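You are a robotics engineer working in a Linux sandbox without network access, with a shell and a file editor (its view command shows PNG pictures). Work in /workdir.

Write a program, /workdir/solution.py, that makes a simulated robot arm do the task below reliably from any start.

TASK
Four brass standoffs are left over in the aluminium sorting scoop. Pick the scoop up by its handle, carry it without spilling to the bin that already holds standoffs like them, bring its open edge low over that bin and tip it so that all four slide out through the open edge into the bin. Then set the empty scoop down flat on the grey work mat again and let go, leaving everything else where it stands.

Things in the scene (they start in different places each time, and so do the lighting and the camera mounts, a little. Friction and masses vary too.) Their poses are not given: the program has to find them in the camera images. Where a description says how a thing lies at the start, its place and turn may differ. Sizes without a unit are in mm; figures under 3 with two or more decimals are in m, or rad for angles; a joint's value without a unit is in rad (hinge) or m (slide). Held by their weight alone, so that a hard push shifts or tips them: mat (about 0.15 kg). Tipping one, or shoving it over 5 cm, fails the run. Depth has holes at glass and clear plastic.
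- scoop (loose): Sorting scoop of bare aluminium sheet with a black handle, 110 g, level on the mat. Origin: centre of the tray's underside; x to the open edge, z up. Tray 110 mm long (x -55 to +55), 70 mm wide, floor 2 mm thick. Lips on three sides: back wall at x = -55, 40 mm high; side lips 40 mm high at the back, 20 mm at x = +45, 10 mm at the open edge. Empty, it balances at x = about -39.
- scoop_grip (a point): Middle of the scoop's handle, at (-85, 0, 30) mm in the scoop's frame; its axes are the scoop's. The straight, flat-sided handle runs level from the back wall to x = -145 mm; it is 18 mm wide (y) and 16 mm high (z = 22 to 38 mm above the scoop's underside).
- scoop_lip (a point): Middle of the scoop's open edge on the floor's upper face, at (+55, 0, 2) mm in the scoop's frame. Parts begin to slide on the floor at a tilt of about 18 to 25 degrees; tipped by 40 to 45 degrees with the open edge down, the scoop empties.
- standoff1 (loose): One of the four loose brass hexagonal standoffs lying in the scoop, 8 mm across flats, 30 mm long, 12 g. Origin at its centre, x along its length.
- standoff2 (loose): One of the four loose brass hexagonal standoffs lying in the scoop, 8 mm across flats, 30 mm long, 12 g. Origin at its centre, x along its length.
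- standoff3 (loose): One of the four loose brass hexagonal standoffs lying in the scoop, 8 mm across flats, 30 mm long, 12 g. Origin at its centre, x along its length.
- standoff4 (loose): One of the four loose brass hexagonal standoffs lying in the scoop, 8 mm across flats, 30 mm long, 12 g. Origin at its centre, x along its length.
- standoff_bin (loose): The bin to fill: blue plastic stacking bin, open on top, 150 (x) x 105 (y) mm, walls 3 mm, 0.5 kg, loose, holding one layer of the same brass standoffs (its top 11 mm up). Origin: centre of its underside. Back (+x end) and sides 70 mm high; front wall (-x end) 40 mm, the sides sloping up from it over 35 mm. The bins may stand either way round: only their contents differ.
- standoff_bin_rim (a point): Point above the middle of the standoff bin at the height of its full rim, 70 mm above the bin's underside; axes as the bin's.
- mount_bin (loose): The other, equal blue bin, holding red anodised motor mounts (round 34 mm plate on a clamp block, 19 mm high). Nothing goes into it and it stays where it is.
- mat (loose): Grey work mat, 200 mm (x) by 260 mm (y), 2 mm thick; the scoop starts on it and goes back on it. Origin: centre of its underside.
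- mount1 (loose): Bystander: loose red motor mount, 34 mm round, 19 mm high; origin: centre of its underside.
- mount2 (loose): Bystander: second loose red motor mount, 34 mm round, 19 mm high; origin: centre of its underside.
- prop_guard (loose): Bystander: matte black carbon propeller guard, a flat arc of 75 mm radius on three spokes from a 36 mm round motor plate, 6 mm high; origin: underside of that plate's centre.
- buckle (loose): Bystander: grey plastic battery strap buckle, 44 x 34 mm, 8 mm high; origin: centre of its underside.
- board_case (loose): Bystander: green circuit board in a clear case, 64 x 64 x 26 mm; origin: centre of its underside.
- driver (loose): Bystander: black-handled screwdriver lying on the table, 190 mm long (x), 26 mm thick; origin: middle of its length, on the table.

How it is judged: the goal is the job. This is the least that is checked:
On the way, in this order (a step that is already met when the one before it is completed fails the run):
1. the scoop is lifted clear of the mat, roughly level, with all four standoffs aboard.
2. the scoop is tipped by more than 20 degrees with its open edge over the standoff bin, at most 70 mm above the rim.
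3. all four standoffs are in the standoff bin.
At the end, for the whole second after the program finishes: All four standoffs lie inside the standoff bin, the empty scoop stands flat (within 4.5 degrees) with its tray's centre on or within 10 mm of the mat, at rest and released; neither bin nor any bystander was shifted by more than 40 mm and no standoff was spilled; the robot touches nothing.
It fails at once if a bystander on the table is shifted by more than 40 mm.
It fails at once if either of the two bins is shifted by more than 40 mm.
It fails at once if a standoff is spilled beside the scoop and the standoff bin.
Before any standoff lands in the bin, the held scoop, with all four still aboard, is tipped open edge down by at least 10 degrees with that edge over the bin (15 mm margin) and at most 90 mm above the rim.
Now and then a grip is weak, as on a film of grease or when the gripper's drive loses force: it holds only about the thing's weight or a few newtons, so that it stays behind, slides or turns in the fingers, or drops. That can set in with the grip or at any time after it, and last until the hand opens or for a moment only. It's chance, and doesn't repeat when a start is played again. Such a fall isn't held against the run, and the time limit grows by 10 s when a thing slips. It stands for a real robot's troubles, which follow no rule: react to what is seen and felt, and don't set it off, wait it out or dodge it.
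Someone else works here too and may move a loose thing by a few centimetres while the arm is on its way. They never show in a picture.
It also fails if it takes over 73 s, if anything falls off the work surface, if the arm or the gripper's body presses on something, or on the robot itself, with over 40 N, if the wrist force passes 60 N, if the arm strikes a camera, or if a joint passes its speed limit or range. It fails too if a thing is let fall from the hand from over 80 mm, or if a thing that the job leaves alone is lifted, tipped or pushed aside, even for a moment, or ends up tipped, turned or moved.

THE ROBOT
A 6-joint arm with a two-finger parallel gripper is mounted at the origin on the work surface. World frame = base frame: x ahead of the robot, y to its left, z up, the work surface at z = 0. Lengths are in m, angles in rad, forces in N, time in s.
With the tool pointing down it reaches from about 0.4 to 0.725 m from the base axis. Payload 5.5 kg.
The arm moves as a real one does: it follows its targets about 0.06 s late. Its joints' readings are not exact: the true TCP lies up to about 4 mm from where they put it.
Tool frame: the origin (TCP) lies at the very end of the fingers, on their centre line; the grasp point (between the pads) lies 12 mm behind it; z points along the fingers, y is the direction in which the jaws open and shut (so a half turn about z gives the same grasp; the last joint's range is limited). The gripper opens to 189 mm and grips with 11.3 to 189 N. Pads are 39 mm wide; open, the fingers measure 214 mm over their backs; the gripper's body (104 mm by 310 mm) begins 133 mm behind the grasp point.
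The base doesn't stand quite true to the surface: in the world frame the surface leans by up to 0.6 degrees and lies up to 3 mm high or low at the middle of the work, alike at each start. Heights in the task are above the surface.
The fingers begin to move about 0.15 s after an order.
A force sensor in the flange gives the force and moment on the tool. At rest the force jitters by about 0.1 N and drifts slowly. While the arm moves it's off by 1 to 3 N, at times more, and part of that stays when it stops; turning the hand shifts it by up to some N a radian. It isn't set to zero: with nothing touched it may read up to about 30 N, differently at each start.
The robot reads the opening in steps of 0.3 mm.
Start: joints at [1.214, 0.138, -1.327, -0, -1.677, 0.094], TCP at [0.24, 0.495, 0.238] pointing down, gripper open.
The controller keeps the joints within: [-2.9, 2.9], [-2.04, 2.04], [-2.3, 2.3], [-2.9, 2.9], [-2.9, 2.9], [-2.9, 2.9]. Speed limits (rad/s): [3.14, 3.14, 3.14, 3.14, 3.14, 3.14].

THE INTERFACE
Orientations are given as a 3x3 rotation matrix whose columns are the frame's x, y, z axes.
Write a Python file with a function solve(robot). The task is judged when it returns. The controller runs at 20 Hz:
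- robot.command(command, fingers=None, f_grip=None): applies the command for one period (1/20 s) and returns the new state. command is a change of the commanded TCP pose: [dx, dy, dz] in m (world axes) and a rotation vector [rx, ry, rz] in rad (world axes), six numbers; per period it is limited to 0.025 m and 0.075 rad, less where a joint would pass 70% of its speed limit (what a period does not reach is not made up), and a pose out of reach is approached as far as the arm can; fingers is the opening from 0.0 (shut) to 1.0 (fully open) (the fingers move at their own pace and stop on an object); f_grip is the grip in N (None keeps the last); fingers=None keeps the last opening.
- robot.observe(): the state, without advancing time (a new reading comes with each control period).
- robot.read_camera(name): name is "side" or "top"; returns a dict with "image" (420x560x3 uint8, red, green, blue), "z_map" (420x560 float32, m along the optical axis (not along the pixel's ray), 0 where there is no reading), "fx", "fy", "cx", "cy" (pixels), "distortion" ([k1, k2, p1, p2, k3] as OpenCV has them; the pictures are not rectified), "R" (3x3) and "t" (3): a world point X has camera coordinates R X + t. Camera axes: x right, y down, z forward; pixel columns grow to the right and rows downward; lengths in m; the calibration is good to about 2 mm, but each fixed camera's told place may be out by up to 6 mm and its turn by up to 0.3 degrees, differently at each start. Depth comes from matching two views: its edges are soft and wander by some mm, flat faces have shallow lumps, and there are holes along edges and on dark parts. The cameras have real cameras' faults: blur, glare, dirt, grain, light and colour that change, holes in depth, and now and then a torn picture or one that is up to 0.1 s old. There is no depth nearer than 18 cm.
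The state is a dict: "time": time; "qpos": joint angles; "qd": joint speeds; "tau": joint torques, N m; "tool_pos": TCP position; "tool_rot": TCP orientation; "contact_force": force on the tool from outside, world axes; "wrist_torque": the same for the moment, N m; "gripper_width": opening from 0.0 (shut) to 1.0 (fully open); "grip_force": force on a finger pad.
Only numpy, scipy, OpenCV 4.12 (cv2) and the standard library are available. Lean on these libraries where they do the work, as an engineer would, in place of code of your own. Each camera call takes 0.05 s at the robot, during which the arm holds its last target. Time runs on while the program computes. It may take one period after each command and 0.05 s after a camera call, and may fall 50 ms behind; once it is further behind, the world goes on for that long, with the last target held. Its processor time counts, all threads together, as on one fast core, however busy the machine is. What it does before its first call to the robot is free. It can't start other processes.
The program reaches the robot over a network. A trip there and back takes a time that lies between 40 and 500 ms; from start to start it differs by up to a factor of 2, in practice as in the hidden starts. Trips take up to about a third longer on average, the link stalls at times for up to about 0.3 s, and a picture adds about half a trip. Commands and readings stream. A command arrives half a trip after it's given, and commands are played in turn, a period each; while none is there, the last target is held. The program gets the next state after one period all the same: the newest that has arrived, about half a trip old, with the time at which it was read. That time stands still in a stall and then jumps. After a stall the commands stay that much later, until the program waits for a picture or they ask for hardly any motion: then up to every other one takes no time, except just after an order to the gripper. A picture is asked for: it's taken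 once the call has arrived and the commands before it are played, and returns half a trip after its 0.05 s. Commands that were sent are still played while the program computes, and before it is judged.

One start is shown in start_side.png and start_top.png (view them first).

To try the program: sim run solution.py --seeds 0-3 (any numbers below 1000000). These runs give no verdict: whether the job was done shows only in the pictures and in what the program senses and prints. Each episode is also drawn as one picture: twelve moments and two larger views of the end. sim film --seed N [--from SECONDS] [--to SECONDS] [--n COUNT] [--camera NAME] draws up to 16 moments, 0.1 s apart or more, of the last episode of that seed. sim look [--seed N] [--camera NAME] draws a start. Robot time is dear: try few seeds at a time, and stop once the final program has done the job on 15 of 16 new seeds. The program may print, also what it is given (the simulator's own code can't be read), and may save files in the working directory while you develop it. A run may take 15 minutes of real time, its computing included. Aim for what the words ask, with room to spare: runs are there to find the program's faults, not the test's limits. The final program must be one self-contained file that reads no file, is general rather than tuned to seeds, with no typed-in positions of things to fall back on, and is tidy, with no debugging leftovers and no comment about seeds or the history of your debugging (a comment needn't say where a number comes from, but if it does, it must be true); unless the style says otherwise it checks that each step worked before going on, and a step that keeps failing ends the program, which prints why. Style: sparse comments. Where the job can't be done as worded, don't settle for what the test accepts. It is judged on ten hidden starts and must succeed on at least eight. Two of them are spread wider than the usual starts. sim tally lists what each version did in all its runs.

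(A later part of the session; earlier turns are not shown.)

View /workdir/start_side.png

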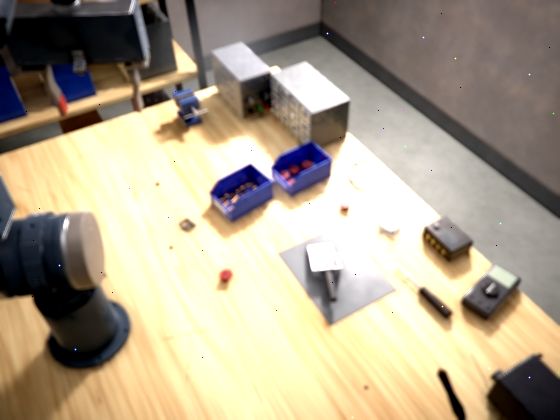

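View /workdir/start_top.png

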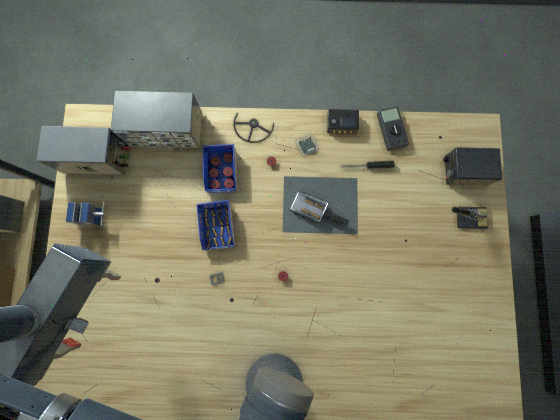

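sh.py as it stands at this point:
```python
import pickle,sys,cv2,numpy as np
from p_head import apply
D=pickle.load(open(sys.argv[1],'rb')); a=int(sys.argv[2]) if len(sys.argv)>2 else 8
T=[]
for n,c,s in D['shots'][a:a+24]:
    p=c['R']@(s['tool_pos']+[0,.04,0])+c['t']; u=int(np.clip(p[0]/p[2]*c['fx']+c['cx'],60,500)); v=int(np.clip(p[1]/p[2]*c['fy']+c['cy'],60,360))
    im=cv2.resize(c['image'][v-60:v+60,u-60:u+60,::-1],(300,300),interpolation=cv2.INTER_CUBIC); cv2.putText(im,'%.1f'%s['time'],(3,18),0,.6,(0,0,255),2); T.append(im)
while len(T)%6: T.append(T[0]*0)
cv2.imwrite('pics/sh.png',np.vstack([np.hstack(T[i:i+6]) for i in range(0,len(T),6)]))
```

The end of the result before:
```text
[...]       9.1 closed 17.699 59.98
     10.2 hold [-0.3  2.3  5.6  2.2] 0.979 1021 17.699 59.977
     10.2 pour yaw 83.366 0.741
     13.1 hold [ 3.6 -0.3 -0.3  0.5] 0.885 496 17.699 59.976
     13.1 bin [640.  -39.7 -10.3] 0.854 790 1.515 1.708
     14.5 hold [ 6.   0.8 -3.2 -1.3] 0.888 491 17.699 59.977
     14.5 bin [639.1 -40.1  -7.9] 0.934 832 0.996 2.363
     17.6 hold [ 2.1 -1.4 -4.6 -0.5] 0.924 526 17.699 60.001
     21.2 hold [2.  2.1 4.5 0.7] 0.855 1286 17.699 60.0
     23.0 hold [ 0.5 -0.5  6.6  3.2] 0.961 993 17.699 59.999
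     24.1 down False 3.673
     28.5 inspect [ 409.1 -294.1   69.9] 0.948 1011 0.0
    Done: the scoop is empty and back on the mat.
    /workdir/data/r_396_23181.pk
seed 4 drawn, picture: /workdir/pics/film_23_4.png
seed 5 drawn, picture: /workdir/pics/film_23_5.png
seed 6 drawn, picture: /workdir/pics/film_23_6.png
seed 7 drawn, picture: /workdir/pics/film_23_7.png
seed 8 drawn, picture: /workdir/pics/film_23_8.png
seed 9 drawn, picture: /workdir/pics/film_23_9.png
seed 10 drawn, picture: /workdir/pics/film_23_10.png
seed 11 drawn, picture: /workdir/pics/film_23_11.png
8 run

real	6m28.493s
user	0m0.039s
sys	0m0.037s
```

View /workdir/pics/film_23_10.png

```bash
cd /workdir; sim tally; python3 sh.py data/r_628_20236.pk; cat > st.py <<'E'
import pickle,numpy as np,sys
np.set_printoptions(precision=3,suppress=True,linewidth=150)
D=pickle.load(open(sys.argv[1],'rb'))
for s in D['states']:
    if float(sys.argv[2])<s['time']<float(sys.argv[3]): print(round(s['time'],2),(s['tool_pos']*1000).round(1),s['contact_force'].round(1),s['wrist_torque'],round(s['gripper_width']*189,1),round(s['grip_force'],1))
E
python3 st.py data/r_524_15305.pk 7.5 9.2; python3 st.py data/r_524_15305.pk 30.7 32.5
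```

View /workdir/pics/sh.png

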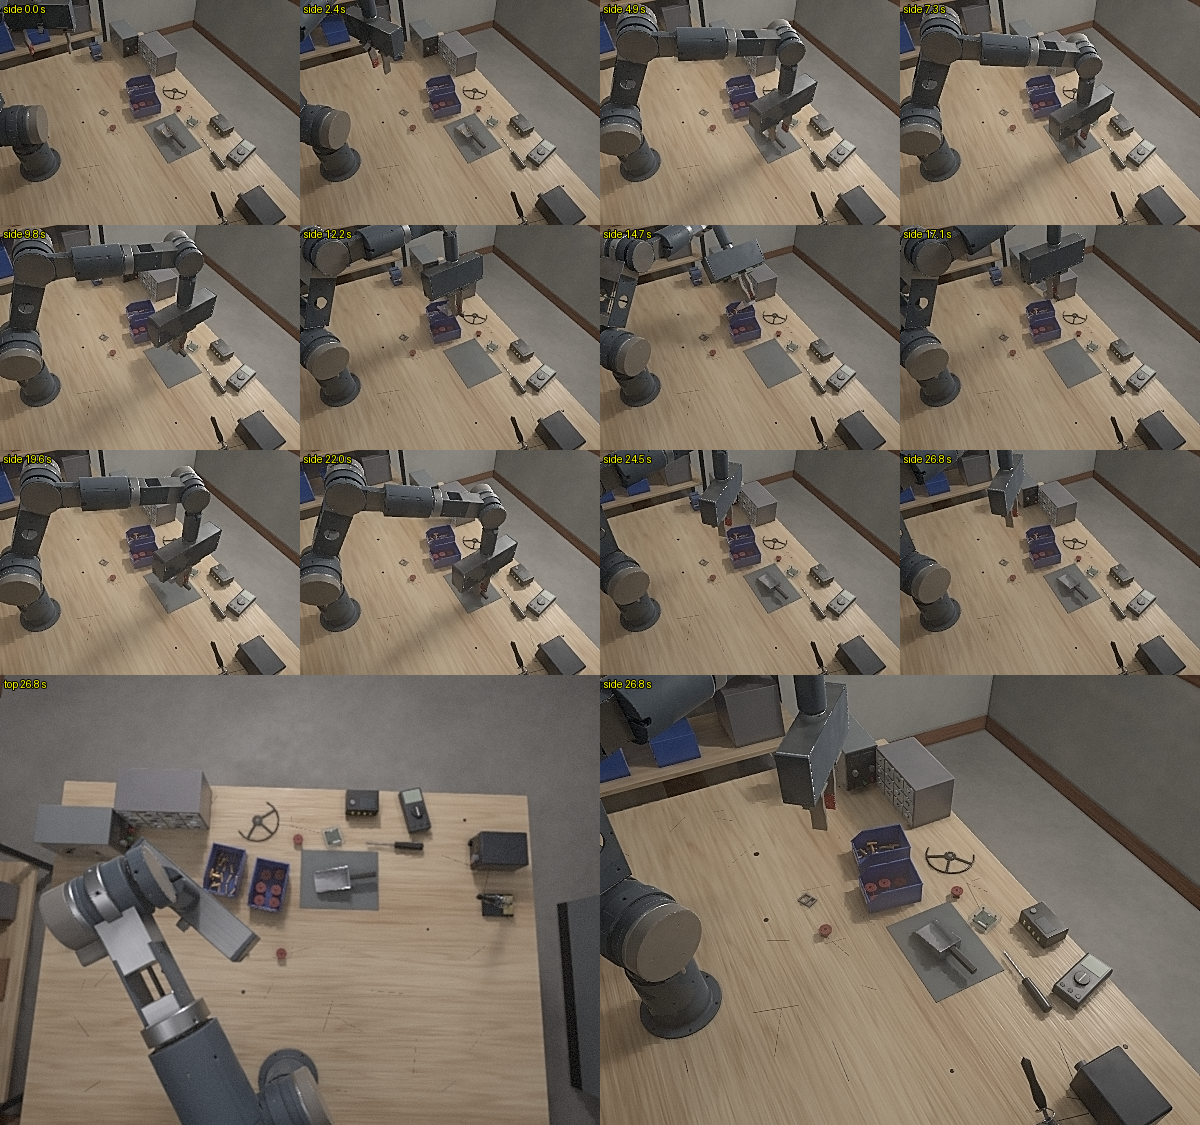

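```text
version 1, cap.py: 10 runs, on seeds 0-9; peak wrist force 0 N, highest fall 0 mm, largest shift of a thing to be left alone 0 mm
version 2, kin.py: 1 runs, on seeds 0; peak wrist force 3 N, highest fall 0 mm, largest shift of a thing to be left alone 0 mm
version 3, dev.py: 4 runs, on seeds 0-3; peak wrist force 35 N, highest fall 50 mm, largest shift of a thing to be left alone 0 mm
version 4, dev.py: 8 runs, on seeds 4-11; peak wrist force 13 N, highest fall 52 mm, largest shift of a thing to be left alone 0 mm
The program as it stands hasn't run.
7.53 [ 530.4 -306.7   18.8] [-5.8  3.2 -2.5] [0.102 0.132 0.021] 48.2 0.0
7.58 [ 530.4 -306.7   18.8] [-5.8  3.3 -2.7] [0.112 0.137 0.003] 42.3 0.0
7.62 [ 530.4 -306.7   18.8] [-5.6  3.2 -2.6] [0.116 0.125 0.018] 36.7 0.0
7.68 [ 530.4 -306.7   18.8] [-5.6  3.  -2.8] [0.123 0.155 0.03 ] 29.5 0.0
7.73 [ 530.4 -306.7   18.8] [-5.5  3.3 -2.3] [0.13  0.099 0.009] 23.3 0.1
7.78 [ 530.4 -306.7   18.8] [-0.7  4.9 -1.5] [0.146 0.386 0.738] 17.7 47.4
7.83 [ 530.4 -306.7   18.8] [-5.1  3.  -1.2] [0.133 0.217 0.03 ] 17.7 60.0
7.88 [ 530.4 -306.7   18.8] [-5.3  3.  -1.3] [0.123 0.256 0.015] 17.7 60.0
7.93 [ 530.4 -306.7   18.8] [-5.9  3.4 -1.3] [0.155 0.229 0.017] 17.7 60.0
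7.97 [ 530.4 -306.7   18.8] [-5.3  3.6 -3. ] [ 0.13   0.001 -0.026] 18.0 33.7
8.03 [ 530.4 -306.7   18.8] [-5.2  3.6 -2.8] [ 0.143  0.019 -0.025] 18.0 8.0
8.08 [ 530.3 -306.6   18.8] [-3.5  2.  -3.2] [-0.07  -0.229 -0.009] 18.0 6.8
8.13 [ 528.7 -305.8   18.9] [-4.9  2.9 -5.5] [ 0.086 -0.069 -0.027] 18.0 6.7
8.18 [ 526.7 -304.9   20.3] [-7.   3.6 -6.4] [ 0.22   0.208 -0.03 ] 18.0 6.7
8.23 [ 526.4 -304.8   23.7] [-6.1  4.  -4.4] [0.16  0.236 0.025] 18.0 6.7
8.28 [ 527.  -305.1   28.1] [-6.5  4.  -3. ] [0.137 0.223 0.052] 18.0 6.7
8.32 [ 527.7 -305.4   31.8] [-6.5  4.2 -3.1] [0.121 0.211 0.053] 18.0 6.7
8.38 [ 528.7 -305.8   36.4] [-6.8  3.3 -3. ] [0.107 0.2   0.041] 18.0 6.7
8.43 [ 529.2 -306.1   39.2] [-7.3  3.7 -2.6] [0.117 0.205 0.034] 18.0 6.7
8.47 [ 529.6 -306.3   41.6] [-7.6  3.7 -0.2] [0.047 0.284 0.047] 16.4 8.5
8.53 [ 530.1 -306.5   43. ] [-6.3  3.3 -2.3] [ 0.11   0.109 -0.   ] 5.9 0.0
8.82 [ 530.4 -306.6   43.6] [-6.   3.2 -3.3] [0.11  0.141 0.017] 0.3 0.0
8.87 [ 530.4 -306.7   43.6] [-6.   3.3 -3.4] [0.092 0.129 0.008] 0.3 0.0
8.93 [ 530.4 -306.7   43.7] [-6.1  3.2 -3.2] [0.125 0.152 0.011] 0.3 0.0
8.97 [ 530.4 -306.7   43.7] [-6.5  2.9 -3.2] [0.108 0.146 0.039] 1.0 0.0
9.03 [ 530.4 -306.7   43.7] [-6.4  3.4 -3.3] [0.109 0.122 0.028] 5.2 0.0
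9.07 [ 530.5 -306.7   43.7] [-6.3  2.9 -3.4] [0.11  0.138 0.023] 11.5 0.0
9.12 [ 530.5 -306.7   43.7] [-6.   2.9 -3. ] [0.11  0.139 0.001] 17.0 0.0
9.17 [ 530.5 -306.7   43.8] [-6.2  3.1 -2.9] [0.114 0.126 0.026] 23.9 0.0
30.73 [ 542.  -317.3   38.9] [-6.   4.2 -3.8] [0.096 0.125 0.017] 17.7 60.0
30.78 [ 542.  -317.2   38.9] [-6.2  4.2 -3.7] [0.09  0.127 0.001] 18.0 12.0
30.83 [ 542.1 -317.2   38.9] [-6.1  4.3 -3.6] [0.08  0.116 0.025] 18.0 12.0
30.88 [ 542.1 -317.2   38.9] [-5.9  4.2 -4. ] [0.103 0.149 0.011] 18.0 12.0
30.94 [ 542.2 -317.2   38.8] [-4.7  3.1 -2.8] [-0.013 -0.056  0.02 ] 18.0 12.0
30.98 [ 542.1 -317.1   38.5] [-6.5  4.1 -3.8] [0.09  0.155 0.017] 18.0 12.0
31.04 [ 542.  -317.1   37.5] [-6.8  4.2 -3.8] [0.075 0.139 0.016] 18.0 12.0
31.09 [ 541.9 -317.    36.6] [-6.1  3.7 -3.7] [ 0.078  0.137 -0.002] 18.0 12.0
31.13 [ 541.9 -317.    35.7] [-5.6  3.7 -3.7] [0.052 0.143 0.025] 18.0 12.0
31.18 [ 541.9 -317.    34.5] [-6.1  3.2 -3.3] [0.043 0.141 0.002] 18.0 12.0
31.23 [ 542.  -317.    33.2] [-6.1  3.  -3.4] [0.039 0.135 0.008] 18.0 12.0
31.29 [ 542.  -317.    31.5] [-6.5  3.1 -3. ] [0.056 0.138 0.018] 18.0 12.0
31.33 [ 542.  -317.    30.3] [-6.1  3.2 -3.2] [0.076 0.132 0.023] 18.0 12.0
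31.39 [ 542.  -317.    28.5] [-6.5  3.  -3.6] [0.02  0.151 0.025] 18.0 12.0
31.44 [ 542. -317.   27.] [-6.6  3.5 -3.9] [0.06  0.142 0.017] 18.0 12.0
31.48 [ 542.  -317.    25.8] [-6.4  3.3 -3.8] [0.045 0.145 0.018] 18.0 12.0
31.54 [ 542.  -317.    24.3] [-6.1  2.9 -3.2] [0.04  0.148 0.001] 18.0 12.0
31.58 [ 542.  -317.    23.2] [-6.7  2.5 -3.8] [0.041 0.146 0.016] 18.0 12.0
31.64 [ 542. -317.   22.] [-6.9  3.1 -3.6] [0.053 0.139 0.027] 18.0 12.0
31.69 [ 542.  -317.    21.1] [-6.4  3.1 -3.6] [0.052 0.143 0.018] 18.0 12.0
31.74 [ 542.  -317.    20.4] [-6.6  3.6 -3.9] [0.049 0.135 0.013] 18.0 12.0
31.79 [ 542.  -317.    19.9] [-6.3  3.3 -4.6] [0.063 0.136 0.014] 18.0 12.0
31.84 [ 542.  -317.    19.8] [-6.2  3.1 -3.9] [0.066 0.153 0.021] 18.0 12.0
31.88 [ 542.  -317.    19.8] [-6.4  3.1 -3.7] [0.038 0.143 0.015] 18.0 12.0
31.94 [ 542.  -317.    19.8] [-6.2  3.4 -3.7] [0.06  0.147 0.016] 18.0 12.0
31.99 [ 542.  -317.    19.8] [-6.3  3.  -3.6] [0.069 0.143 0.015] 18.0 12.0
32.03 [ 542.  -317.    19.8] [-6.2  3.2 -2.6] [0.124 0.176 0.015] 21.3 0.0
32.08 [ 542.  -317.    19.8] [-6.3  3.1 -2.6] [0.117 0.176 0.019] 26.9 0.0
32.14 [ 542.  -317.    19.8] [-6.5  3.3 -3. ] [0.115 0.155 0.017] 33.8 0.0
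32.19 [ 542.  -317.    19.8] [-6.5  3.  -2.7] [0.11  0.133 0.022] 40.0 0.0
32.24 [ 542.  -317.    19.8] [-6.5  3.4 -2.8] [0.101 0.158 0.02 ] 46.5 0.0
32.29 [ 542.  -317.    19.8] [-6.7  3.2 -2.7] [0.114 0.178 0.006] 53.1 0.0
32.33 [ 542.  -317.    19.8] [-6.4  3.2 -2.9] [0.106 0.159 0.031] 58.7 0.0
32.39 [ 542.  -317.    19.8] [-6.4  3.  -2.8] [0.108 0.16  0.026] 65.9 0.0
32.43 [ 542.  -317.    19.8] [-6.3  2.9 -2.6] [0.106 0.155 0.017] 68.2 0.0
32.49 [ 542.  -317.    19.8] [-6.5  3.  -2.9] [0.116 0.165 0.003] 69.5 0.0
```

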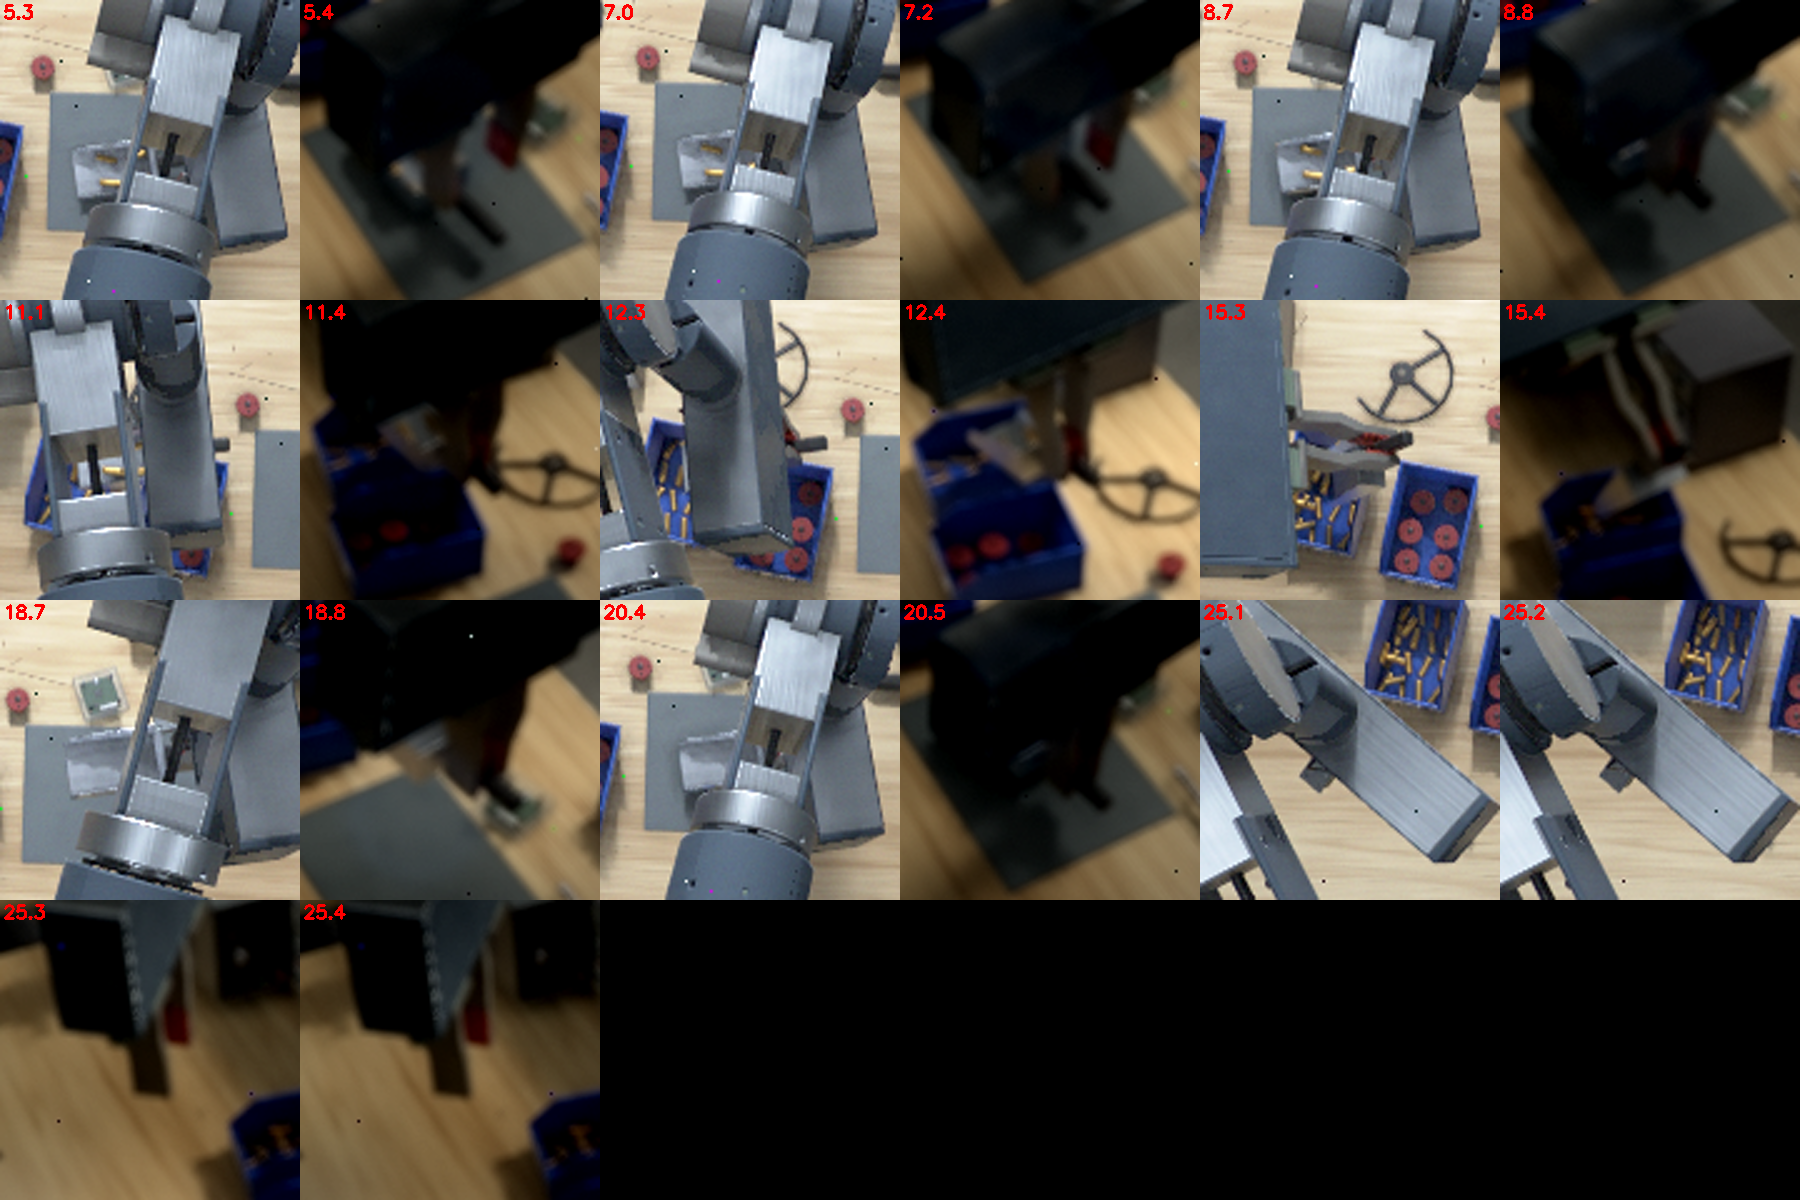

